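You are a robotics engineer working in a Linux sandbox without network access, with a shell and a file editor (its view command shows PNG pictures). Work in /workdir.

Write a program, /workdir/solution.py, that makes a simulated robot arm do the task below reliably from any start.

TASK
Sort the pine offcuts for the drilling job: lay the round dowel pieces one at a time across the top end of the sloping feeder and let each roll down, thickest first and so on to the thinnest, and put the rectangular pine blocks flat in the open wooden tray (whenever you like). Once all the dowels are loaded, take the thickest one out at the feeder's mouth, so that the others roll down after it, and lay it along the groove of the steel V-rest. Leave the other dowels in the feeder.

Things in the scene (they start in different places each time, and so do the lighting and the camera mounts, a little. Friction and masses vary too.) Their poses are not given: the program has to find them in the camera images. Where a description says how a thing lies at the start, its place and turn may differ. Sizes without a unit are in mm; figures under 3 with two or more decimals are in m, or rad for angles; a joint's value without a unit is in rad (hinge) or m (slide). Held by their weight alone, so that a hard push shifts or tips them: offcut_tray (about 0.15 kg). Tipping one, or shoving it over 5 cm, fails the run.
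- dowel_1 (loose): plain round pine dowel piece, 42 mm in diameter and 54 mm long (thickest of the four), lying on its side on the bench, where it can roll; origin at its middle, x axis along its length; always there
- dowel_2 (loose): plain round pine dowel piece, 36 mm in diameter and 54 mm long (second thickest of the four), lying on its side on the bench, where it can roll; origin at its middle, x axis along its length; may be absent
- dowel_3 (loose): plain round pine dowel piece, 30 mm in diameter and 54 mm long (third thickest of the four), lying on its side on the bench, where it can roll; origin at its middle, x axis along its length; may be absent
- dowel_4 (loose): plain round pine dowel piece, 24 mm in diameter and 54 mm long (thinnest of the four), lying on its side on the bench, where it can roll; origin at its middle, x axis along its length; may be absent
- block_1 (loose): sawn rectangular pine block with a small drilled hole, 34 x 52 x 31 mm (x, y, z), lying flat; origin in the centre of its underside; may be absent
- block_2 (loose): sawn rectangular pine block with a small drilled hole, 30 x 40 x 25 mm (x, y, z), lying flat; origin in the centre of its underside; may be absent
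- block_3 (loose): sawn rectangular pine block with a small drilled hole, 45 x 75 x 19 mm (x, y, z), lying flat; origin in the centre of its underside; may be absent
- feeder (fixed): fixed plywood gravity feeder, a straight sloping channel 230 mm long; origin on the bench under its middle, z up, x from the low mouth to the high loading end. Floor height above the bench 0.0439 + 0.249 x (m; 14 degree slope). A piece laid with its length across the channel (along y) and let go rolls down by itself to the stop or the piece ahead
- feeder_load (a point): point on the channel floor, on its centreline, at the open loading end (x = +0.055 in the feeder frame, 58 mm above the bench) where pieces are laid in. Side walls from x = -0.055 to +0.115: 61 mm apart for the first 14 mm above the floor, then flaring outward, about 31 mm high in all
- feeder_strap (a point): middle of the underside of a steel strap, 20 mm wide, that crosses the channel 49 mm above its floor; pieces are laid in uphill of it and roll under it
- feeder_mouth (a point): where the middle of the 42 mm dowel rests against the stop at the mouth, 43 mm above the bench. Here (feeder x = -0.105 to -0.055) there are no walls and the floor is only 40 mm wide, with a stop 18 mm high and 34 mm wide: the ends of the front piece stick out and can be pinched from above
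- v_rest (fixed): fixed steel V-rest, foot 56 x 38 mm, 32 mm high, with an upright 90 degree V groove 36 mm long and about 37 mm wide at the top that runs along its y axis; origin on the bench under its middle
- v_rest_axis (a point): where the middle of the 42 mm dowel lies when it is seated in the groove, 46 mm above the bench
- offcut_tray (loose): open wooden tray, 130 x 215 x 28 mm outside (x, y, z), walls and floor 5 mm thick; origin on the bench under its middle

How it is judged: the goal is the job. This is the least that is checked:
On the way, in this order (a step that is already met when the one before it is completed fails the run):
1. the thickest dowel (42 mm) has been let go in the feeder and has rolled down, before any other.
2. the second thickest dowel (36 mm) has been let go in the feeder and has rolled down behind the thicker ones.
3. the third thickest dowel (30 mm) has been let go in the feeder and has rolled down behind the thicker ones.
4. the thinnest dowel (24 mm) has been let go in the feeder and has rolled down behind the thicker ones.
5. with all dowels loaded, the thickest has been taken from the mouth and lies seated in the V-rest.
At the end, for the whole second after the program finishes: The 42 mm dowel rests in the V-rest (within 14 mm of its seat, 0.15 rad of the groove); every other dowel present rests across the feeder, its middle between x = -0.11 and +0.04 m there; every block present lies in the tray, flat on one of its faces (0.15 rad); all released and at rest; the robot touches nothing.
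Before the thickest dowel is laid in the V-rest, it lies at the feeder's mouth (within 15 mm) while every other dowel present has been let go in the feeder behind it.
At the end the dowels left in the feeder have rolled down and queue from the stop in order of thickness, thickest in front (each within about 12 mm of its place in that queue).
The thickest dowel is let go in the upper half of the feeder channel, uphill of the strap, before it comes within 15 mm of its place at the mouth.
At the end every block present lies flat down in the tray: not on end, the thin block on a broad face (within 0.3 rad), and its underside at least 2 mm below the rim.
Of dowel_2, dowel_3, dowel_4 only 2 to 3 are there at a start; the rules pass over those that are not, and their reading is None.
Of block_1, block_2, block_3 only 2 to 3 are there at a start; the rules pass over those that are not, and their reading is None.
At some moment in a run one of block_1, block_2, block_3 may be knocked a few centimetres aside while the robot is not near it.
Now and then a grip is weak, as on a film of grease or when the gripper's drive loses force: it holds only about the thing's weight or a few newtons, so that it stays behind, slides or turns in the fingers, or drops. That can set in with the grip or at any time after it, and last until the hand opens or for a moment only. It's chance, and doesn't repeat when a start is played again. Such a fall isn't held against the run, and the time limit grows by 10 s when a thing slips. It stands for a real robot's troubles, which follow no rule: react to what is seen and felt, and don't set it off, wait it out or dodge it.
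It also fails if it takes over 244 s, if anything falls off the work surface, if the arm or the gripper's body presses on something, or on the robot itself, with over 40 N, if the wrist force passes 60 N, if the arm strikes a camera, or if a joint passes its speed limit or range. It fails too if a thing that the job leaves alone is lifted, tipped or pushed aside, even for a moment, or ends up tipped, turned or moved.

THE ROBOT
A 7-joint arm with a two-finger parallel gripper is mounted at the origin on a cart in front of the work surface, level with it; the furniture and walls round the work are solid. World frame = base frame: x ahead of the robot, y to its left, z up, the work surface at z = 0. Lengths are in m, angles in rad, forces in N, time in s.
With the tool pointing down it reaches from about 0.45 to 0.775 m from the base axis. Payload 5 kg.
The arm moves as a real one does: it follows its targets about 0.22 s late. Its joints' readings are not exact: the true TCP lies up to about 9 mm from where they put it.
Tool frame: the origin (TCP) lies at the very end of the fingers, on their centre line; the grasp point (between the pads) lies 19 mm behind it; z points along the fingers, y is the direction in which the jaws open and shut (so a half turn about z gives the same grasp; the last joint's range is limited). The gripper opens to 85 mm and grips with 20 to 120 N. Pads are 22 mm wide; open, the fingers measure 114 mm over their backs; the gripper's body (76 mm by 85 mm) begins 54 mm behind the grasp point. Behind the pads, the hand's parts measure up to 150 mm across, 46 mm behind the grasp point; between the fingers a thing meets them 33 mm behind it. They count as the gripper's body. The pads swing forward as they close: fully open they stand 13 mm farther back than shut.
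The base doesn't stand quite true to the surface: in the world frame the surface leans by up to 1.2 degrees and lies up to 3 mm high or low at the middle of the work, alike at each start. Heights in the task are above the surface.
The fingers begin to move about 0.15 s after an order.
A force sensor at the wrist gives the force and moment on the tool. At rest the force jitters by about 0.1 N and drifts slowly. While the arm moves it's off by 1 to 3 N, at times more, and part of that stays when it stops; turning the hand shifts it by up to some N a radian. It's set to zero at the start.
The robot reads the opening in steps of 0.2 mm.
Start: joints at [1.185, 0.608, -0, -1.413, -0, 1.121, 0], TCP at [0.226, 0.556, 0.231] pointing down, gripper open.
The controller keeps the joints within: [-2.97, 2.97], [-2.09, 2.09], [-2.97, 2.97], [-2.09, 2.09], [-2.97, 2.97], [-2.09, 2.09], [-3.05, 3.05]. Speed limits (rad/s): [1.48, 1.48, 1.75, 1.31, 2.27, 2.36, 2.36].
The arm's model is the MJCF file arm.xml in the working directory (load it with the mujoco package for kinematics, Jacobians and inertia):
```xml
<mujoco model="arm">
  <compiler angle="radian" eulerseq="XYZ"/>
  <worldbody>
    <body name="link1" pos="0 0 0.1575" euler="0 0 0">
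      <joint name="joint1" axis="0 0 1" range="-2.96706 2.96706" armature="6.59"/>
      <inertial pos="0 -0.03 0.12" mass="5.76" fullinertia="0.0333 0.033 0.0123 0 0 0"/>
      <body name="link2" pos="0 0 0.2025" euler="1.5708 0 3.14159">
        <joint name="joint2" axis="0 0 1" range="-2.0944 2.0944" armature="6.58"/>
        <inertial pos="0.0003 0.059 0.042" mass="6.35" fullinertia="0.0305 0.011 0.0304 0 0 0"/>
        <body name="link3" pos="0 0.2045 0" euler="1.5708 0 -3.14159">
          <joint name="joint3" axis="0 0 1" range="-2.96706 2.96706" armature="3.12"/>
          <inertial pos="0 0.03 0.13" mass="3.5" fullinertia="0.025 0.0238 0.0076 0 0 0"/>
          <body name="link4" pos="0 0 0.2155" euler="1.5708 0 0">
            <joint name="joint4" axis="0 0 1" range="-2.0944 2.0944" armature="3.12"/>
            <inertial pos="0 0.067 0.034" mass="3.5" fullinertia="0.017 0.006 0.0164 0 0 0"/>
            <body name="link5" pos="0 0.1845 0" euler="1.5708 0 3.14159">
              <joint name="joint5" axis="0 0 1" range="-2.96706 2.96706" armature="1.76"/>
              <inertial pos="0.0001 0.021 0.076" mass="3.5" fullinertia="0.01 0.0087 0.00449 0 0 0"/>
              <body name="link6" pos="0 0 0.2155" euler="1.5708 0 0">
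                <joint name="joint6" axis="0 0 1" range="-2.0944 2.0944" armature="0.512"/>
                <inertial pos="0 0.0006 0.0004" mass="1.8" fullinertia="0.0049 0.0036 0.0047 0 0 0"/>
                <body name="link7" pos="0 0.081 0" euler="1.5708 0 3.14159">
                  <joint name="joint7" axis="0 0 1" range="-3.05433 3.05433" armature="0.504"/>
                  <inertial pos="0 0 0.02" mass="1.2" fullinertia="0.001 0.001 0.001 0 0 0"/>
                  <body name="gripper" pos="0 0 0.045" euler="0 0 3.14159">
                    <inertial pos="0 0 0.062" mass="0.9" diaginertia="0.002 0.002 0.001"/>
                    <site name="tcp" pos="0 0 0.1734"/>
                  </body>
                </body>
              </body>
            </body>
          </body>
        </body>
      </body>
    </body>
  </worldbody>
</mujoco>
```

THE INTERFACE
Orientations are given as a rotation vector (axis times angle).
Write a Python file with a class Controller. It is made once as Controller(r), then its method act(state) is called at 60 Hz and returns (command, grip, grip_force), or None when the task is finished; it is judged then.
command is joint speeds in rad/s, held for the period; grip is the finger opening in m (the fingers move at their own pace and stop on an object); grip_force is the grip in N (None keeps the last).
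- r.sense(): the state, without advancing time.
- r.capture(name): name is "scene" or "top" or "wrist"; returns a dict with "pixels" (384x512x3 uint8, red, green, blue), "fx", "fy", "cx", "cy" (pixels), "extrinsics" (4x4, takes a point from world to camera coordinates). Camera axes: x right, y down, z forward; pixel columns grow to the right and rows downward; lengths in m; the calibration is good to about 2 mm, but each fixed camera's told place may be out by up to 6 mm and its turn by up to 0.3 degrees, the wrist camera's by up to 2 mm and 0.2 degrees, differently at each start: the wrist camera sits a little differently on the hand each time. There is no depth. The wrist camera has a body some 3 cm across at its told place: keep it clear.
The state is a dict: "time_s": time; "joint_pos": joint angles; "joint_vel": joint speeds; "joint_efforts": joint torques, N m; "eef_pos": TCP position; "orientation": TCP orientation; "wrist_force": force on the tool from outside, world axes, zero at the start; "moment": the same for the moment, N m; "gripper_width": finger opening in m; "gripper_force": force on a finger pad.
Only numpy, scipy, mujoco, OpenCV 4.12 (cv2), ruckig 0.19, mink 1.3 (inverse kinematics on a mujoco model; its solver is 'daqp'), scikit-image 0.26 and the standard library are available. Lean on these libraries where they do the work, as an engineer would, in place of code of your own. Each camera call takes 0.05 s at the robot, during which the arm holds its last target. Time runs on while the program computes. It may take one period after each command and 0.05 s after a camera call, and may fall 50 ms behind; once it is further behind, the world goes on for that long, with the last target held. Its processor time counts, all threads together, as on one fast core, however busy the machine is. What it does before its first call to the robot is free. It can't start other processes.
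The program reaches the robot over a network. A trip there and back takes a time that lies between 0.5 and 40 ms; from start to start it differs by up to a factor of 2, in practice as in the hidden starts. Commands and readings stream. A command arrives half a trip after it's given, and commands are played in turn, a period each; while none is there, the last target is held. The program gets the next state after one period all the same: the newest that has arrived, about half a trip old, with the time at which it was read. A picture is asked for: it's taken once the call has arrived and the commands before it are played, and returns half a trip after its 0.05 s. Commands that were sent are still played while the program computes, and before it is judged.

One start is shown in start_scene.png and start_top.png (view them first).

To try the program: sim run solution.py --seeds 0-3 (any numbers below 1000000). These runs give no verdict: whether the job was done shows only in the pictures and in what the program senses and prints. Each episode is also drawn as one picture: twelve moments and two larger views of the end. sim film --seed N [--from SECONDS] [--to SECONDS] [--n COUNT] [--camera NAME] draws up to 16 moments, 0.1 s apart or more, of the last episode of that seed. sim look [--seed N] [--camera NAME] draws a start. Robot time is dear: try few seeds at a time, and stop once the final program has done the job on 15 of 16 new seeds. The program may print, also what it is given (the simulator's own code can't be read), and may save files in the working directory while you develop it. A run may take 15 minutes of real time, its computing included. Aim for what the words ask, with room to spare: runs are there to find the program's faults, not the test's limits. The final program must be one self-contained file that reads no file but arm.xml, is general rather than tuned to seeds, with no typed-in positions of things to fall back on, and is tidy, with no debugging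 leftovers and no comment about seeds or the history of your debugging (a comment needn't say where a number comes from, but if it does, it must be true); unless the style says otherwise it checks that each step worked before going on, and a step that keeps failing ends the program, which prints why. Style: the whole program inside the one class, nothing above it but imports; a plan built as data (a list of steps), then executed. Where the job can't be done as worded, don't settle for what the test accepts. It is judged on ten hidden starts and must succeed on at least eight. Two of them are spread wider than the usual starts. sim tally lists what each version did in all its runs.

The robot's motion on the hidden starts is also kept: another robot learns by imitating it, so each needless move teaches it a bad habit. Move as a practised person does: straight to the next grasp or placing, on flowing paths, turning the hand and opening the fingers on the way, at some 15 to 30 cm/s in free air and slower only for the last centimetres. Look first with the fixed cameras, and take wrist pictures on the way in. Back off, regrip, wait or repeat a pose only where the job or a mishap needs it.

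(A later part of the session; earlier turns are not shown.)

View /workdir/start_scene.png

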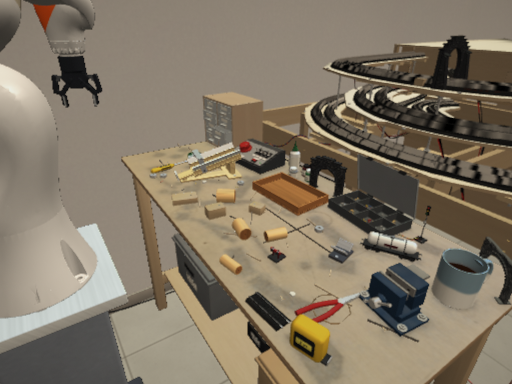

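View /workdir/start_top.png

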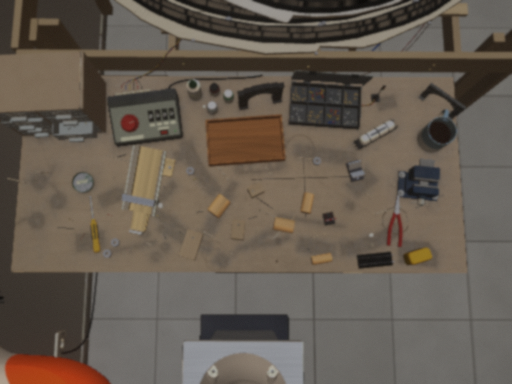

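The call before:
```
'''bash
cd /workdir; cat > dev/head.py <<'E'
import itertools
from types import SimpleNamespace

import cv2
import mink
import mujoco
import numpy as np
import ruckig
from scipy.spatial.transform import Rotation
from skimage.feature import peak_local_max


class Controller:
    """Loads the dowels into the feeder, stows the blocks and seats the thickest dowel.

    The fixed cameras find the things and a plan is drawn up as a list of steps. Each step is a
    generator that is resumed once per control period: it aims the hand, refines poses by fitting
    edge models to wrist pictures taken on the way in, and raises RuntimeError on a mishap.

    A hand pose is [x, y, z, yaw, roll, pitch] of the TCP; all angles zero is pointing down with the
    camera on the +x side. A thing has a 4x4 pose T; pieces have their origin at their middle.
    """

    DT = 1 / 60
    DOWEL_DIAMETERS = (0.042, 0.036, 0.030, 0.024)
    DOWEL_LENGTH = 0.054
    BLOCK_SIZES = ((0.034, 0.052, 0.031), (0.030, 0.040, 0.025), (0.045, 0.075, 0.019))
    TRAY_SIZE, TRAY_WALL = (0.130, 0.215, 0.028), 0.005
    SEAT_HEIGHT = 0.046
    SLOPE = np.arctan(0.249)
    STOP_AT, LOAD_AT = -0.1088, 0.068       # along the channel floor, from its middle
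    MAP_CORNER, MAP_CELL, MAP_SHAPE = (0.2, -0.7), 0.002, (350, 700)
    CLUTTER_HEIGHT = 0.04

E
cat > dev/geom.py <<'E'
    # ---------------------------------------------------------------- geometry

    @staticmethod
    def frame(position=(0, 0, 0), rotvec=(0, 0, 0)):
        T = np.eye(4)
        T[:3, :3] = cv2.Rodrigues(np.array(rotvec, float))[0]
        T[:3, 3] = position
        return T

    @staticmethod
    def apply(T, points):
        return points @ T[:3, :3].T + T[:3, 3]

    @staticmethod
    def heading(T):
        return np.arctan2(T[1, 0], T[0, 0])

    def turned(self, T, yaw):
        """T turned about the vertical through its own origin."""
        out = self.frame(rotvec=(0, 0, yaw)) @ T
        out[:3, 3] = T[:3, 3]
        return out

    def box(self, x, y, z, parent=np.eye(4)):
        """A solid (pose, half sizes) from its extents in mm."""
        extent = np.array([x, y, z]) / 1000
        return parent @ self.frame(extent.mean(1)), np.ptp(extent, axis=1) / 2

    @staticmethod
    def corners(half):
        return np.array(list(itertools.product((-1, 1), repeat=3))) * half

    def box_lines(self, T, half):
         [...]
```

```text
tray [0.92] [ 0.657 -0.012 -0.   ]
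feeder [0.7, 0.7] [0.544 0.26  0.   ]
V-rest [0.42, 0.61] [ 0.606 -0.367 -0.   ]
blob 0.049 0.048 [0.4, 0.39, 0.33, 0.3] 0.206 [ 0.009 -0.006]
blob 0.06 0.027 [0.34, 0.38, 0.51, 0.69] 0.82 [0.002 0.   ]
blob 0.062 0.044 [0.77, 0.79, 0.76, 0.74] 0.845 [-0.002 -0.005]
blob 0.059 0.032 [0.37, 0.54, 0.73, 0.77] 0.791 [-0.001 -0.008]
blob 0.058 0.036 [0.5, 0.74, 0.79, 0.72] 0.778 [ 0.    -0.009]
blob 0.073 0.035 [0.45, 0.6, 0.66, 0.61] 0.548 [-0.02  -0.031]
[[0.639 0.693 0.966 1.505]
 [1.594 1.634 1.352 1.245]
 [0.573 0.934 1.548 1.564]
 [1.151 1.495 1.56  1.426]
 [0.878 1.067 1.111 1.156]]
spot [ 0.669 -0.405  0.018] [0.17, 0.17, 0.2]
spot [ 0.564 -0.429  0.018] [0.17, 0.2, 0.25]
spot [ 0.636 -0.529  0.018] [0.18, 0.24, 0.17]
spot [ 0.653 -0.385  0.018] [0.2, 0.18, 0.23]
spot [0.338 0.53  0.018] [0.24, 0.29, 0.32]
spot [ 0.425 -0.284  0.018] [0.32, 0.42, 0.29]
spot [0.582 0.542 0.018] [0.24, 0.29, 0.24]
spot [ 0.347 -0.287  0.018] [0.21, 0.21, 0.27]
spot [ 0.446 -0.266  0.018] [0.59, 0.48, 0.31]
spot [0.35  0.609 0.018] [0.25, 0.21, 0.25]
spot [ 0.345 -0.586  0.018] [0.34, 0.34, 0.34]
spot [ 0.416 -0.167  0.018] [0.3, 0.39, 0.69]
spot [ 0.342 -0.37   0.018] [0.27, 0.21, 0.32]
spot [ 0.78  -0.255  0.018] [0.23, 0.23, 0.33]
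75 mm block 0.689 [ 0.404 -0.182  0.006]
52 mm block 0.588 [ 0.453 -0.272  0.013]
== 0 4.66 ['42 mm dowel', '36 mm dowel', '30 mm dowel', '24 mm dowel', '75 mm block', '52 mm block']
tray [0.9] [ 0.662 -0.001  0.   ]
feeder [0.74, 0.74] [0.522 0.288 0.   ]
V-rest [0.34, 0.6] [ 0.488 -0.3   -0.   ]
blob 0.05 0.048 [0.48, 0.47, 0.38, 0.39] 0.172 [-0.032 -0.03 ]
blob 0.06 0.033 [0.44, 0.55, 0.76, 0.79] 0.798 [-0.007  0.006]
blob 0.059 0.027 [0.47, 0.4, 0.59, 0.72] 0.636 [-0.005  0.009]
blob 0.061 0.04 [0.65, 0.77, 0.8, 0.72] 0.771 [-0.007  0.004]
blob 0.063 0.047 [0.78, 0.81, 0.73, 0.71] 0.826 [-0.005  0.008]
[[0.817 1.077 1.548 1.588]
 [0.806 0.79  1.116 1.352]
 [1.203 1.528 1.577 1.398]
 [1.6   1.635 1.256 1.092]]
spot [ 0.673 -0.396  0.018] [0.18, 0.15, 0.19]
spot [0.331 0.529 0.018] [0.28, 0.27, 0.35]
spot [ 0.632 -0.513  0.018] [0.19, 0.18, 0.15]
spot [ 0.517 -0.102  0.018] [0.4, 0.56, 0.33]
spot [ 0.436 -0.206  0.018] [0.24, 0.31, 0.32]
spot [ 0.624 -0.462  0.018] [0.28, 0.21, 0.24]
spot [ 0.498 -0.223  0.018] [0.14, 0.14, 0.69]
spot [ 0.342 -0.279  0.018] [0.2, 0.23, 0.29]
spot [ 0.347 -0.19   0.018] [0.28, 0.24, 0.26]
spot [0.338 0.612 0.018] [0.2, 0.16, 0.22]
spot [ 0.339 -0.576  0.018] [0.43, 0.36, 0.4]
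spot [ 0.455 -0.194  0.018] [0.33, 0.3, 0.69]
spot [ 0.772 -0.245  0.018] [0.24, 0.25, 0.31]
spot [ 0.335 -0.365  0.018] [0.3, 0.25, 0.33]
75 mm block 0.694 [ 0.478 -0.2    0.007]
40 mm block 0.56 [ 0.531 -0.098  0.012]
52 mm block 0.434 [ 0.344 -0.559  0.015]
== 1 3.84 ['42 mm dowel', '36 mm dowel', '30 mm dowel', '24 mm dowel', '75 mm block', '40 mm block', '52 mm block']
tray [0.9] [ 0.614 -0.025  0.   ]
feeder [0.68, 0.69] [0.457 0.278 0.   ]
V-rest [0.36, 0.68] [ 0.527 -0.303 -0.   ]
blob 0.048 0.048 [0.48, 0.47, 0.41, 0.27] 0.248 [-0.033  0.027]
blob 0.061 0.03 [0.38, 0.38, 0.56, 0.72] 0.8 [0.011 0.   ]
blob 0.062 0.045 [0.77, 0.79, 0.75, 0.71] 0.77 [ 0.007 -0.003]
blob 0.059 0.039 [0.66, 0.75, 0.78, 0.7] 0.751 [ 0.01  -0.003]
[[0.563 0.642 1.044 1.52 ]
 [1.544 1.506 1.537 1.472]
 [1.108 1.589 1.558 1.143]]
spot [ 0.376 -0.268  0.018] [0.71, 0.47, 0.29]
spot [ 0.677 -0.399  0.018] [0.17, 0.16, 0.24]
spot [ 0.639 -0.52   0.018] [0.19, 0.2, 0.2]
spot [0.338 0.519 0.018] [0.28, 0.3, 0.36]
spot [ 0.354 -0.25   0.018] [0.7, 0.49, 0.34]
spot [ 0.479 -0.146  0.018] [0.31, 0.53, 0.32]
spot [0.55  0.541 0.018] [0.25, 0.26, 0.24]
spot [0.419 0.16  0.018] [0.4, 0.22, 0.74]
spot [ 0.348 -0.288  0.018] [0.34, 0.26, 0.28]
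spot [ 0.348 -0.584  0.018] [0.34, 0.32, 0.35]
spot [0.347 0.611 0.018] [0.23, 0.19, 0.22]
spot [ 0.781 -0.253  0.018] [0.24, 0.27, 0.32]
spot [ 0.343 -0.367  0.018] [0.27, 0.26, 0.34]
75 mm block 0.741 [0.408 0.165 0.007]
52 mm block 0.706 [ 0.377 -0.245  0.013]
40 mm block 0.527 [ 0.49  -0.128  0.011]
== 2 3.9 ['42 mm dowel', '36 mm dowel', '24 mm dowel', '75 mm block', '52 mm block', '40 mm block']
tray [0.9] [ 0.677 -0.007  0.   ]
feeder [0.63, 0.68] [0.529 0.259 0.   ]
V-rest [0.37, 0.42, 0.61] [ 0.618 -0.282 -0.   ]
blob 0.048 0.046 [0.46, 0.46, 0.39, 0.27] 0.195 [0.016 0.023]
blob 0.064 0.044 [0.75, 0.79, 0.73, 0.67] 0.75 [ 0.005 -0.001]
blob 0.06 0.033 [0.41, 0.51, 0.68, 0.74] 0.769 [ 0.003 -0.005]
blob 0.059 0.026 [0.38, 0.42, 0.51, 0.69] 0.673 [0.005 0.007]
blob 0.074 0.037 [0.44, 0.61, 0.66, 0.6] 0.505 [ 0.008 -0.012]
[[1.48  1.528 1.428 1.366]
 [0.726 1.063 1.382 1.509]
 [0.59  0.748 0.977 1.365]
 [0.792 1.048 1.148 1.045]]
spot [ 0.681 -0.403  0.018] [0.17, 0.17, 0.22]
spot [ 0.422 -0.3    0.018] [0.72, 0.46, 0.32]
spot [0.33  0.503 0.018] [0.28, 0.26, 0.38]
spot [ 0.442 -0.326  0.018] [0.72, 0.41, 0.29]
spot [ 0.643 -0.519  0.018] [0.18, 0.19, 0.18]
spot [ 0.538 -0.141  0.018] [0.34, 0.55, 0.34]
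spot [ 0.633 -0.47   0.018] [0.24, 0.23, 0.27]
spot [ 0.344 -0.293  0.018] [0.18, 0.25, 0.29]
spot [ 0.348 -0.2    0.018] [0.26, 0.27, 0.34]
spot [0.342 0.602 0.018] [0.17, 0.14, 0.24]
spot [ 0.448 -0.308  0.018] [0.72, 0.47, 0.32]
spot [ 0.343 -0.593  0.018] [0.42, 0.39, 0.46]
spot [ 0.778 -0.259  0.018] [0.24, 0.25, 0.31]
spot [ 0.338 -0.385  0.018] [0.29, 0.21, 0.35]
52 mm block 0.724 [ 0.443 -0.301  0.015]
40 mm block 0.548 [ 0.553 -0.124  0.012]
75 mm block 0.465 [ 0.353 -0.57   0.009]
== 3 4.84 ['42 mm dowel', '36 mm dowel', '30 mm dowel', '24 mm dowel', '52 mm block', '40 mm block', '75 mm block']
tray [0.87] [ 0.659 -0.026 -0.   ]
feeder [0.67, 0.68] [0.537 0.27  0.   ]
V-rest [0.41, 0.42, 0.66] [ 0.603 -0.291  0.   ]
blob 0.048 0.046 [0.5, 0.49, 0.38, 0.34] 0.165 [0.006 0.017]
blob 0.062 0.048 [0.8, 0.81, 0.75, 0.67] 0.721 [0.004 0.002]
blob 0.058 0.028 [0.38, 0.36, 0.6, 0.73] 0.721 [0.002 0.003]
blob 0.06 0.035 [0.46, 0.69, 0.78, 0.74] 0.772 [0.007 0.008]
[[1.467 1.528 1.445 1.384]
 [0.608 0.637 0.94  1.454]
 [0.754 1.21  1.549 1.523]]
spot [0.412 0.035 0.018] [0.71, 0.55, 0.44]
spot [ 0.546 -0.464  0.018] [0.25, 0.27, 0.36]
spot [ 0.519 -0.123  0.018] [0.39, 0.57, 0.31]
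spot [ 0.498 -0.011  0.018] [0.42, 0.49, 0.34]
spot [ 0.635 -0.464  0.018] [0.21, 0.21, 0.26]
spot [ 0.634 -0.484  0.018] [0.2, 0.19, 0.21]
spot [ 0.608 -0.522  0.018] [0.18, 0.21, 0.25]
spot [0.529 0.04  0.018] [0.4, 0.37, 0.73]
spot [ 0.344 -0.287  0.018] [0.22, 0.26, 0.34]
spot [ 0.349 -0.196  0.018] [0.25, 0.24, 0.33]
spot [ 0.341 -0.584  0.018] [0.39, 0.4, 0.47]
spot [ 0.338 -0.363  0.018] [0.28, 0.27, 0.4]
spot [ 0.775 -0.255  0.018] [0.26, 0.27, 0.32]
75 mm block 0.733 [0.525 0.024 0.009]
52 mm block 0.707 [0.419 0.045 0.014]
40 mm block 0.571 [ 0.53  -0.102  0.013]
== 4 4.84 ['42 mm dowel', '30 mm dowel', '24 mm dowel', '75 mm block', '52 mm block', '40 mm block']
tray [0.91] [ 0.684 -0.012 -0.   ]
feeder [0.67, 0.67] [0.459 0.29  0.   ]
V-rest [0.05, 0.39, 0.43, 0.65] [ 0.593 -0.28  -0.   ]
blob 0.05 0.048 [0.49, 0.46, 0.34, 0.3] 0.079 [0.003 0.022]
blob 0.062 0.04 [0.67, 0.79, 0.79, 0.68] 0.708 [-0.001  0.001]
blob 0.061 0.045 [0.8, 0.8, 0.72, 0.65] 0.773 [-0.001  0.004]
blob 0.058 0.028 [0.31, 0.34, 0.67, 0.74] 0.787 [0.001 0.008]
[[1.216 1.492 1.496 1.318]
 [1.566 1.574 1.426 1.377]
 [0.559 0.57  1.001 1.524]]
spot [ 0.417 -0.028  0.018] [0.71, 0.54, 0.31]
spot [ 0.445 -0.316  0.018] [0.41, 0.64, 0.25]
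spot [ 0.537 -0.464  0.018] [0.26, 0.27, 0.38]
spot [ 0.623 -0.458  0.018] [0.26, 0.22, 0.27]
spot [ 0.68  -0.4    0.018] [0.16, 0.15, 0.2]
spot [ 0.692 -0.42   0.018] [0.18, 0.17, 0.23]
spot [ 0.603 -0.521  0.018] [0.19, 0.2, 0.18]
spot [ 0.341 -0.285  0.018] [0.2, 0.23, 0.29]
spot [ 0.339 -0.58   0.018] [0.4, 0.34, 0.42]
spot [ 0.424 -0.014  0.018] [0.71, 0.54, 0.33]
spot [ 0.344 -0.185  0.018] [0.27, 0.2, 0.23]
spot [0.338 0.609 0.018] [0.15, 0.12, 0.18]
spot [ 0.332 -0.389  0.018] [0.29, 0.27, 0.32]
spot [ 0.456 -0.3    0.018] [0.4, 0.64, 0.32]
52 mm block 0.71 [ 0.415 -0.015  0.013]
40 mm block 0.645 [ 0.463 -0.299  0.011]
75 mm block 0.419 [ 0.348 -0.558  0.009]
== 5 4.36 ['42 mm dowel', '30 mm dowel', '24 mm dowel', '52 mm block', '40 mm block', '75 mm block']
tray [0.89] [0.696 0.007 0.   ]
feeder [0.69, 0.71] [0.538 0.274 0.   ]
V-rest [0.6] [ 0.601 -0.344  0.   ]
blob 0.048 0.046 [0.48, 0.47, 0.36, 0.38] 0.248 [-0.001  0.001]
blob 0.058 0.026 [0.4, 0.4, 0.63, 0.72] 0.689 [-0.005 -0.012]
blob 0.059 0.034 [0.48, 0.6, 0.76, 0.78] 0.787 [-0.007 -0.015]
blob 0.063 0.045 [0.78, 0.78, 0.7, 0.63] 0.695 [-0.004 -0.01 ]
blob 0.06 0.038 [0.63, 0.77, 0.78, 0.64] 0.775 [-0.007 -0.017]
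blob 0.074 0.037 [0.46, 0.62, 0.67, 0.61] 0.541 [ 0.004 -0.012]
[[0.743 0.841 1.21  1.402]
 [0.625 1.194 1.594 1.571]
 [1.558 1.499 1.255 1.173]
 [1.189 1.545 1.543 1.381]
 [0.813 0.977 1.208 1.199]]
spot [0.392 0.16  0.018] [0.73, 0.54, 0.4]
spot [ 0.417 -0.218  0.018] [0.32, 0.68, 0.32]
spot [ 0.686 -0.41   0.018] [0.15, 0.17, 0.23]
spot [0.329 0.532 0.018] [0.27, 0.25, 0.36]
spot [ 0.64  -0.524  0.018] [0.25, 0.21, 0.18]
spot [ 0.622 -0.53   0.018] [0.19, 0.21, 0.19]
spot [ 0.629 -0.474  0.018] [0.26, 0.23, 0.25]
spot [ 0.346 -0.59   0.018] [0.42, 0.37, 0.44]
spot [0.341 0.605 0.018] [0.24, 0.24, 0.24]
spot [ 0.347 -0.292  0.018] [0.21, 0.21, 0.28]
spot [ 0.429 -0.201  0.018] [0.31, 0.68, 0.32]
spot [ 0.347 -0.207  0.018] [0.27, 0.24, 0.24]
spot [ 0.778 -0.253  0.018] [0.22, 0.25, 0.32]
52 mm block 0.73 [0.393 0.171 0.014]
40 mm block 0.678 [ 0.432 -0.205  0.01 ]
75 mm block 0.441 [ 0.354 -0.565  0.009]
== 6 3.57 ['42 mm dowel', '36 mm dowel', '30 mm dowel', '24 mm dowel', '52 mm block', '40 mm block', '75 mm block']
tray [0.88] [ 0.682 -0.046  0.   ]
feeder [0.71, 0.71] [0.529 0.288 0.   ]
V-rest [0.42, 0.65] [ 0.498 -0.331 -0.   ]
blob 0.048 0.048 [0.49, 0.45, 0.36, 0.29] 0.174 [0.007 0.023]
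blob 0.062 0.045 [0.8, 0.8, 0.66, 0.67] 0.819 [-0.001 -0.002]
blob 0.06 0.034 [0.37, 0.59, 0.76, 0.79] 0.746 [-0.001 -0.004]
blob 0.062 0.039 [0.65, 0.79, 0.8, 0.75] 0.766 [ 0.    -0.002]
[[1.62  1.625 1.237 1.043]
 [0.713 1.181 1.504 1.531]
 [1.163 1.559 1.566 1.442]]
spot [0.293 0.213 0.018] [0.29, 0.25, 0.21]
spot [ 0.527 -0.16   0.018] [0.58, 0.51, 0.36]
spot [ 0.557 -0.244  0.018] [0.25, 0.44, 0.26]
spot [ 0.541 -0.469  0.018] [0.25, 0.28, 0.37]
spot [ 0.676 -0.402  0.018] [0.2, 0.18, 0.2]
spot [0.325 0.514 0.018] [0.26, 0.22, 0.32]
spot [ 0.609 -0.529  0.018] [0.21, 0.21, 0.17]
spot [ 0.444 -0.097  0.018] [0.35, 0.34, 0.73]
spot [ 0.347 -0.29   0.018] [0.22, 0.2, 0.25]
spot [ 0.547 -0.14   0.018] [0.63, 0.54, 0.41]
spot [ 0.345 -0.587  0.018] [0.34, 0.38, 0.37]
spot [ 0.34  -0.379  0.018] [0.2, 0.17, 0.34]
spot [ 0.777 -0.253  0.018] [0.28, 0.28, 0.34]
spot [ 0.813 -0.121  0.018] [0.2, 0.36, 0.23]
75 mm block 0.727 [ 0.432 -0.092  0.006]
52 mm block 0.63 [ 0.554 -0.14   0.014]
40 mm block 0.443 [ 0.57  -0.224  0.012]
== 7 3.45 ['42 mm dowel', '30 mm dowel', '24 mm dowel', '75 mm block', '52 mm block', '40 mm block']
tray [0.87] [ 0.647 -0.019  0.   ]
feeder [0.67, 0.67] [0.527 0.263 0.   ]
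V-rest [0.34, 0.6] [ 0.568 -0.344 -0.   ]
blob 0.052 0.049 [0.42, 0.38, 0.34, 0.29] 0.296 [-0.01 -0.03]
blob 0.061 0.029 [0.4, 0.4, 0.64, 0.75] 0.71 [-0.002  0.007]
blob 0.062 0.046 [0.79, 0.81, 0.75, 0.76] 0.766 [-0.003  0.001]
blob 0.062 0.04 [0.62, 0.77, 0.79, 0.72] 0.655 [-0.002  0.004]
[[0.675 0.865 1.186 1.464]
 [1.568 1.586 1.385 1.352]
 [1.193 1.521 1.505 1.466]]
spot [0.517 0.069 0.018] [0.65, 0.51, 0.44]
spot [ 0.545 -0.468  0.018] [0.24, 0.28, 0.36]
spot [ 0.633 -0.475  0.018] [0.22, 0.26, 0.26]
spot [ 0.683 -0.405  0.018] [0.18, 0.18, 0.22]
spot [0.326 0.519 0.018] [0.3, 0.29, 0.27]
spot [ 0.473 -0.207  0.018] [0.31, 0.38, 0.33]
spot [ 0.477 -0.229  0.018] [0.26, 0.39, 0.27]
spot [ 0.343 -0.291  0.018] [0.22, 0.24, 0.29]
spot [0.525 0.088 0.018] [0.65, 0.53, 0.45]
spot [ 0.349 -0.204  0.018] [0.25, 0.23, 0.29]
spot [ 0.341 -0.591  0.018] [0.41, 0.36, 0.44]
spot [ 0.338 -0.387  0.018] [0.3, 0.22, 0.34]
spot [0.338 0.603 0.018] [0.19, 0.16, 0.15]
spot [ 0.778 -0.257  0.018] [0.3, 0.25, 0.32]
52 mm block 0.65 [0.523 0.084 0.015]
75 mm block 0.442 [ 0.351 -0.569  0.009]
== 8 4.21 ['42 mm dowel', '36 mm dowel', '24 mm dowel', '52 mm block', '75 mm block']
tray [0.89] [ 0.653 -0.037  0.   ]
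feeder [0.68, 0.69] [0.52  0.243 0.   ]
V-rest [0.62] [ 0.617 -0.32  -0.   ]
blob 0.05 0.048 [0.5, 0.5, 0.39, 0.3] 0.22 [-0.037  0.024]
blob 0.059 0.029 [0.42, 0.4, 0.64, 0.72] 0.471 [ 0.01  -0.001]
blob 0.061 0.045 [0.79, 0.81, 0.68, 0.65] 0.836 [ 0.005 -0.005]
blob 0.061 0.041 [0.62, 0.78, 0.8, 0.62] 0.814 [ 0.008 -0.006]
blob 0.06 0.034 [0.47, 0.69, 0.77, 0.78] 0.803 [ 0.006 -0.005]
[[0.447 0.585 0.959 1.191]
 [1.618 1.648 1.287 1.004]
 [1.146 1.569 1.619 1.213]
 [0.949 1.117 1.566 1.581]]
spot [0.408 0.094 0.018] [0.73, 0.59, 0.47]
spot [ 0.548 -0.471  0.018] [0.24, 0.28, 0.38]
spot [ 0.684 -0.406  0.018] [0.18, 0.16, 0.18]
spot [0.333 0.53  0.018] [0.28, 0.26, 0.34]
spot [ 0.704 -0.299  0.018] [0.28, 0.21, 0.16]
spot [ 0.638 -0.469  0.018] [0.25, 0.2, 0.26]
spot [ 0.624 -0.527  0.018] [0.18, 0.17, 0.19]
spot [ 0.35  -0.287  0.018] [0.21, 0.21, 0.29]
spot [ 0.354 -0.199  0.018] [0.26, 0.26, 0.24]
spot [0.425 0.123 0.018] [0.73, 0.64, 0.53]
spot [ 0.35  -0.586  0.018] [0.41, 0.38, 0.44]
spot [0.349 0.609 0.018] [0.21, 0.2, 0.25]
spot [ 0.525 -0.065  0.018] [0.34, 0.36, 0.71]
spot [ 0.343 -0.376  0.018] [0.27, 0.2, 0.34]
52 mm block 0.729 [0.421 0.117 0.014]
75 mm block 0.707 [ 0.528 -0.049  0.008]
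== 9 4.44 ['42 mm dowel', '36 mm dowel', '30 mm dowel', '24 mm dowel', '52 mm block', '75 mm block']
tray [0.9] [ 0.656 -0.043  0.   ]
feeder [0.67, 0.68] [0.548 0.315 0.   ]
V-rest [0.34, 0.6] [ 0.52  -0.341 -0.   ]
blob 0.048 0.048 [0.49, 0.46, 0.37, 0.28] 0.092 [-0.01   0.003]
blob 0.062 0.034 [0.48, 0.57, 0.74, 0.78] 0.604 [-0.011 -0.013]
blob 0.065 0.046 [0.77, 0.79, 0.67, 0.67] 0.769 [-0.005 -0.003]
blob 0.059 0.027 [0.44, 0.4, 0.64, 0.74] 0.813 [-0.004 -0.003]
[[0.855 1.059 1.361 1.371]
 [1.49  1.545 1.338 1.255]
 [0.674 0.564 1.152 1.55 ]]
spot [ 0.674 -0.399  0.018] [0.16, 0.19, 0.24]
spot [ 0.632 -0.522  0.018] [0.18, 0.19, 0.17]
spot [0.332 0.528 0.018] [0.27, 0.24, 0.33]
spot [ 0.451 -0.014  0.018] [0.31, 0.53, 0.21]
spot [0.561 0.554 0.018] [0.29, 0.3, 0.21]
spot [ 0.634 -0.47   0.018] [0.18, 0.19, 0.28]
spot [ 0.705 -0.295  0.018] [0.12, 0.18, 0.2]
spot [ 0.343 -0.288  0.018] [0.22, 0.22, 0.3]
spot [0.344 0.61  0.018] [0.24, 0.2, 0.25]
spot [ 0.342 -0.582  0.018] [0.39, 0.41, 0.36]
spot [ 0.348 -0.202  0.018] [0.25, 0.26, 0.24]
spot [ 0.776 -0.252  0.018] [0.25, 0.24, 0.27]
spot [ 0.337 -0.384  0.018] [0.28, 0.19, 0.33]
spot [ 0.768 -0.191  0.018] [0.23, 0.32, 0.29]
40 mm block 0.534 [0.462 0.005 0.012]
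== 10 4.16 ['42 mm dowel', '30 mm dowel', '24 mm dowel', '40 mm block']
tray [0.89] [ 0.69  -0.017 -0.   ]
feeder [0.74, 0.74] [0.464 0.234 0.   ]
V-rest [0.36, 0.41, 0.68] [ 0.49  -0.237  0.   ]
blob 0.048 0.048 [0.5, 0.48, 0.42, 0.3] 0.141 [-0.027  0.026]
blob 0.061 0.037 [0.61, 0.76, 0.78, 0.71] 0.831 [-0.     0.001]
blob 0.059 0.026 [0.34, 0.38, 0.62, 0.73] 0.778 [0.004 0.01 ]
blob 0.06 0.044 [0.75, 0.78, 0.75, 0.72] 0.846 [0.    0.003]
[[1.115 1.591 1.611 1.313]
 [0.522 0.57  0.998 1.513]
 [1.589 1.625 1.342 1.232]]
spot [ 0.393 -0.21   0.018] [0.69, 0.59, 0.31]
spot [ 0.419 -0.195  0.018] [0.69, 0.6, 0.31]
spot [ 0.666 -0.403  0.018] [0.18, 0.18, 0.21]
spot [ 0.625 -0.52   0.018] [0.21, 0.18, 0.19]
spot [0.621 0.516 0.018] [0.19, 0.2, 0.25]
spot [0.324 0.511 0.018] [0.26, 0.29, 0.33]
spot [0.567 0.517 0.018] [0.2, 0.19, 0.24]
spot [ 0.336 -0.289  0.018] [0.21, 0.25, 0.29]
spot [ 0.337 -0.589  0.018] [0.4, 0.36, 0.45]
spot [0.333 0.604 0.018] [0.18, 0.15, 0.18]
spot [ 0.332 -0.38   0.018] [0.26, 0.19, 0.31]
spot [ 0.341 -0.201  0.018] [0.29, 0.26, 0.27]
spot [ 0.759 -0.195  0.018] [0.18, 0.28, 0.32]
spot [ 0.769 -0.255  0.018] [0.22, 0.27, 0.31]
52 mm block 0.687 [ 0.409 -0.192  0.014]
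75 mm block 0.446 [ 0.344 -0.565  0.009]
== 11 4.38 ['42 mm dowel', '30 mm dowel', '24 mm dowel', '52 mm block', '75 mm block']
tray [0.91] [ 0.659 -0.018  0.   ]
feeder [0.67, 0.68] [0.529 0.275 0.   ]
V-rest [0.37, 0.65] [ 0.56  -0.353  0.   ]
blob 0.048 0.048 [0.48, 0.49, 0.35, 0.3] 0.316 [ 0.004 -0.015]
blob 0.06 0.027 [0.38, 0.3, 0.61, 0.72] 0.777 [0.007 0.017]
blob 0.059 0.04 [0.62, 0.77, 0.78, 0.59] 0.819 [0.003 0.008]
blob 0.057 0.033 [0.53, 0.69, 0.76, 0.75] 0.83 [0.006 0.017]
blob 0.059 0.045 [0.79, 0.81, 0.74, 0.66] 0.844 [0.003 0.009]
[[0.748 0.508 1.147 1.495]
 [1.048 1.594 1.598 1.13 ]
 [0.831 1.108 1.586 1.567]
 [1.636 1.664 1.251 1.132]]
spot [ 0.682 -0.393  0.018] [0.2, 0.14, 0.24]
spot [0.397 0.122 0.018] [0.4, 0.64, 0.4]
spot [0.329 0.513 0.018] [0.28, 0.26, 0.34]
spot [0.484 0.14  0.018] [0.64, 0.48, 0.37]
spot [ 0.644 -0.505  0.018] [0.14, 0.22, 0.17]
spot [ 0.452 -0.024  0.018] [0.17, 0.19, 0.38]
spot [ 0.543 -0.459  0.018] [0.27, 0.27, 0.36]
spot [0.491 0.164 0.018] [0.64, 0.51, 0.42]
spot [ 0.345 -0.285  0.018] [0.23, 0.26, 0.3]
spot [0.423 0.011 0.018] [0.37, 0.39, 0.71]
spot [ 0.344 -0.581  0.018] [0.4, 0.34, 0.41]
spot [0.344 0.613 0.018] [0.17, 0.15, 0.18]
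spot [0.403 0.143 0.018] [0.39, 0.64, 0.39]
spot [ 0.339 -0.367  0.018] [0.28, 0.2, 0.35]
75 mm block 0.706 [0.439 0.009 0.008]
52 mm block 0.642 [0.498 0.162 0.015]
40 mm block 0.639 [0.407 0.145 0.011]
== 12 3.5 ['42 mm dowel', '36 mm dowel', '30 mm dowel', '24 mm dowel', '75 mm block', '52 mm block', '40 mm block']
tray [0.87] [ 0.653 -0.006  0.   ]
feeder [0.7, 0.7] [0.504 0.27  0.   ]
V-rest [0.34, 0.66] [ 0.476 -0.312  0.   ]
blob 0.05 0.048 [0.49, 0.45, 0.36, 0.29] 0.159 [0.014 0.02 ]
blob 0.058 0.028 [0.37, 0.38, 0.51, 0.66] 0.732 [0.01  0.004]
blob 0.064 0.046 [0.8, 0.81, 0.69, 0.67] 0.826 [ 0.006 -0.001]
blob 0.058 0.034 [0.36, 0.63, 0.75, 0.79] 0.734 [0.009 0.003]
blob 0.063 0.04 [0.66, 0.77, 0.8, 0.68] 0.828 [0.008 0.003]
[[0.464 0.645 0.991 1.397]
 [1.628 1.633 1.28  1.171]
 [0.662 1.091 1.496 1.523]
 [1.159 1.589 1.625 1.141]]
spot [ 0.396 -0.26   0.018] [0.39, 0.73, 0.42]
spot [0.49  0.062 0.018] [0.69, 0.51, 0.33]
spot [ 0.685 -0.397  0.018] [0.18, 0.18, 0.2]
spot [0.341 0.518 0.018] [0.29, 0.31, 0.35]
spot [ 0.642 -0.517  0.018] [0.2, 0.17, 0.18]
spot [0.613 0.545 0.018] [0.18, 0.2, 0.24]
spot [ 0.64  -0.461  0.018] [0.21, 0.21, 0.26]
spot [ 0.352 -0.289  0.018] [0.25, 0.25, 0.3]
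spot [0.352 0.612 0.018] [0.22, 0.17, 0.21]
spot [ 0.352 -0.584  0.018] [0.38, 0.35, 0.39]
spot [ 0.414 -0.252  0.018] [0.39, 0.73, 0.41]
spot [ 0.348 -0.37   0.018] [0.27, 0.25, 0.35]
spot [ 0.786 -0.25   0.018] [0.25, 0.26, 0.3]
40 mm block 0.728 [ 0.406 -0.249  0.011]
52 mm block 0.694 [0.5   0.062 0.014]
== 13 3.99 ['42 mm dowel', '36 mm dowel', '30 mm dowel', '24 mm dowel', '40 mm block', '52 mm block']
tray [0.84] [ 0.686 -0.013  0.   ]
feeder [0.76, 0.76] [0.529 0.31  0.   ]
V-rest [0.34, 0.41, 0.61] [ 0.604 -0.341 -0.   ]
blob 0.05 0.046 [0.48, 0.44, 0.38, 0.3] 0.161 [0.011 0.027]
blob 0.061 0.027 [0.36, 0.38, 0.51, 0.72] 0.513 [-0.001 -0.001]
blob 0.063 0.046 [0.76, 0.78, 0.74, 0.73] 0.814 [-0.003 -0.002]
blob 0.062 0.016 [0.39, 0.27, 0.18, 0.17] 0.415 [0.014 0.026]
blob 0.06 0.037 [0.61, 0.76, 0.79, 0.71] 0.793 [-0.003 -0.003]
blob 0.06 0.031 [0.4, 0.54, 0.73, 0.77] 0.774 [-0.003 -0.003]
blob 0.075 0.037 [0.43, 0.61, 0.67, 0.63] 0.558 [ 0.008 -0.004]
[[0.569 0.576 0.871 1.229]
 [1.546 1.597 1.203 1.108]
 [1.125 1.52  1.592 1.328]
 [0.706 1.025 1.518 1.545]
 [0.948 1.086 1.158 1.256]]
spot [ 0.676 -0.397  0.018] [0.19, 0.15, 0.23]
spot [0.324 0.53  0.018] [0.27, 0.3, 0.31]
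spot [ 0.637 -0.515  0.018] [0.15, 0.14, 0.16]
spot [ 0.403 -0.257  0.018] [0.55, 0.39, 0.4]
spot [0.403 0.014 0.018] [0.38, 0.31, 0.74]
spot [ 0.426 -0.28   0.018] [0.55, 0.33, 0.32]
spot [ 0.698 -0.293  0.018] [0.16, 0.22, 0.18]
spot [ 0.426 -0.24   0.018] [0.75, 0.43, 0.41]
spot [0.338 0.614 0.018] [0.23, 0.18, 0.22]
spot [ 0.342 -0.284  0.018] [0.2, 0.17, 0.29]
spot [0.574 0.067 0.018] [0.39, 0.38, 0.35]
spot [0.435 0.016 0.018] [0.39, 0.32, 0.74]
spot [ 0.344 -0.583  0.018] [0.39, 0.35, 0.29]
spot [ 0.338 -0.361  0.018] [0.26, 0.24, 0.34]
52 mm block 0.745 [ 0.432 -0.249  0.012]
75 mm block 0.74 [0.427 0.015 0.006]
== 14 5.18 ['42 mm dowel', '36 mm dowel', '30 mm dowel', '24 mm dowel', '52 mm block', '75 mm block']
tray [0.86] [0.688 0.011 0.   ]
feeder [0.66, 0.68] [0.46  0.242 0.   ]
V-rest [0.42, 0.67] [ 0.534 -0.332 -0.   ]
blob 0.048 0.046 [0.48, 0.44, 0.41, 0.39] 0.131 [0.007 0.027]
blob 0.061 0.045 [0.78, 0.8, 0.72, 0.57] 0.854 [0.004 0.007]
blob 0.057 0.038 [0.62, 0.78, 0.8, 0.59] 0.757 [0.004 0.006]
blob 0.057 0.03 [0.56, 0.58, 0.76, 0.79] 0.819 [0.003 0.009]
[[1.61  1.65  1.28  1.017]
 [1.131 1.512 1.553 1.257]
 [0.962 1.187 1.598 1.606]]
spot [ 0.516 -0.229  0.018] [0.61, 0.45, 0.38]
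spot [0.564 0.516 0.018] [0.17, 0.19, 0.26]
spot [ 0.384 -0.267  0.018] [0.26, 0.25, 0.24]
spot [ 0.675 -0.398  0.018] [0.2, 0.2, 0.21]
spot [0.332 0.521 0.018] [0.29, 0.3, 0.35]
spot [ 0.615 -0.523  0.018] [0.2, 0.22, 0.19]
spot [ 0.54  -0.465  0.018] [0.24, 0.31, 0.36]
spot [ 0.424 -0.251  0.018] [0.4, 0.33, 0.76]
spot [ 0.345 -0.586  0.018] [0.37, 0.3, 0.36]
spot [ 0.347 -0.288  0.018] [0.26, 0.24, 0.3]
spot [ 0.529 -0.208  0.018] [0.7, 0.57, 0.39]
spot [0.343 0.611 0.018] [0.19, 0.17, 0.2]
spot [ 0.341 -0.37   0.018] [0.25, 0.25, 0.34]
spot [ 0.776 -0.249  0.018] [0.29, 0.28, 0.33]
75 mm block 0.76 [ 0.423 -0.257  0.007]
52 mm block 0.698 [ 0.533 -0.202  0.013]
== 15 3.77 ['42 mm dowel', '30 mm dowel', '24 mm dowel', '75 mm block', '52 mm block']
```

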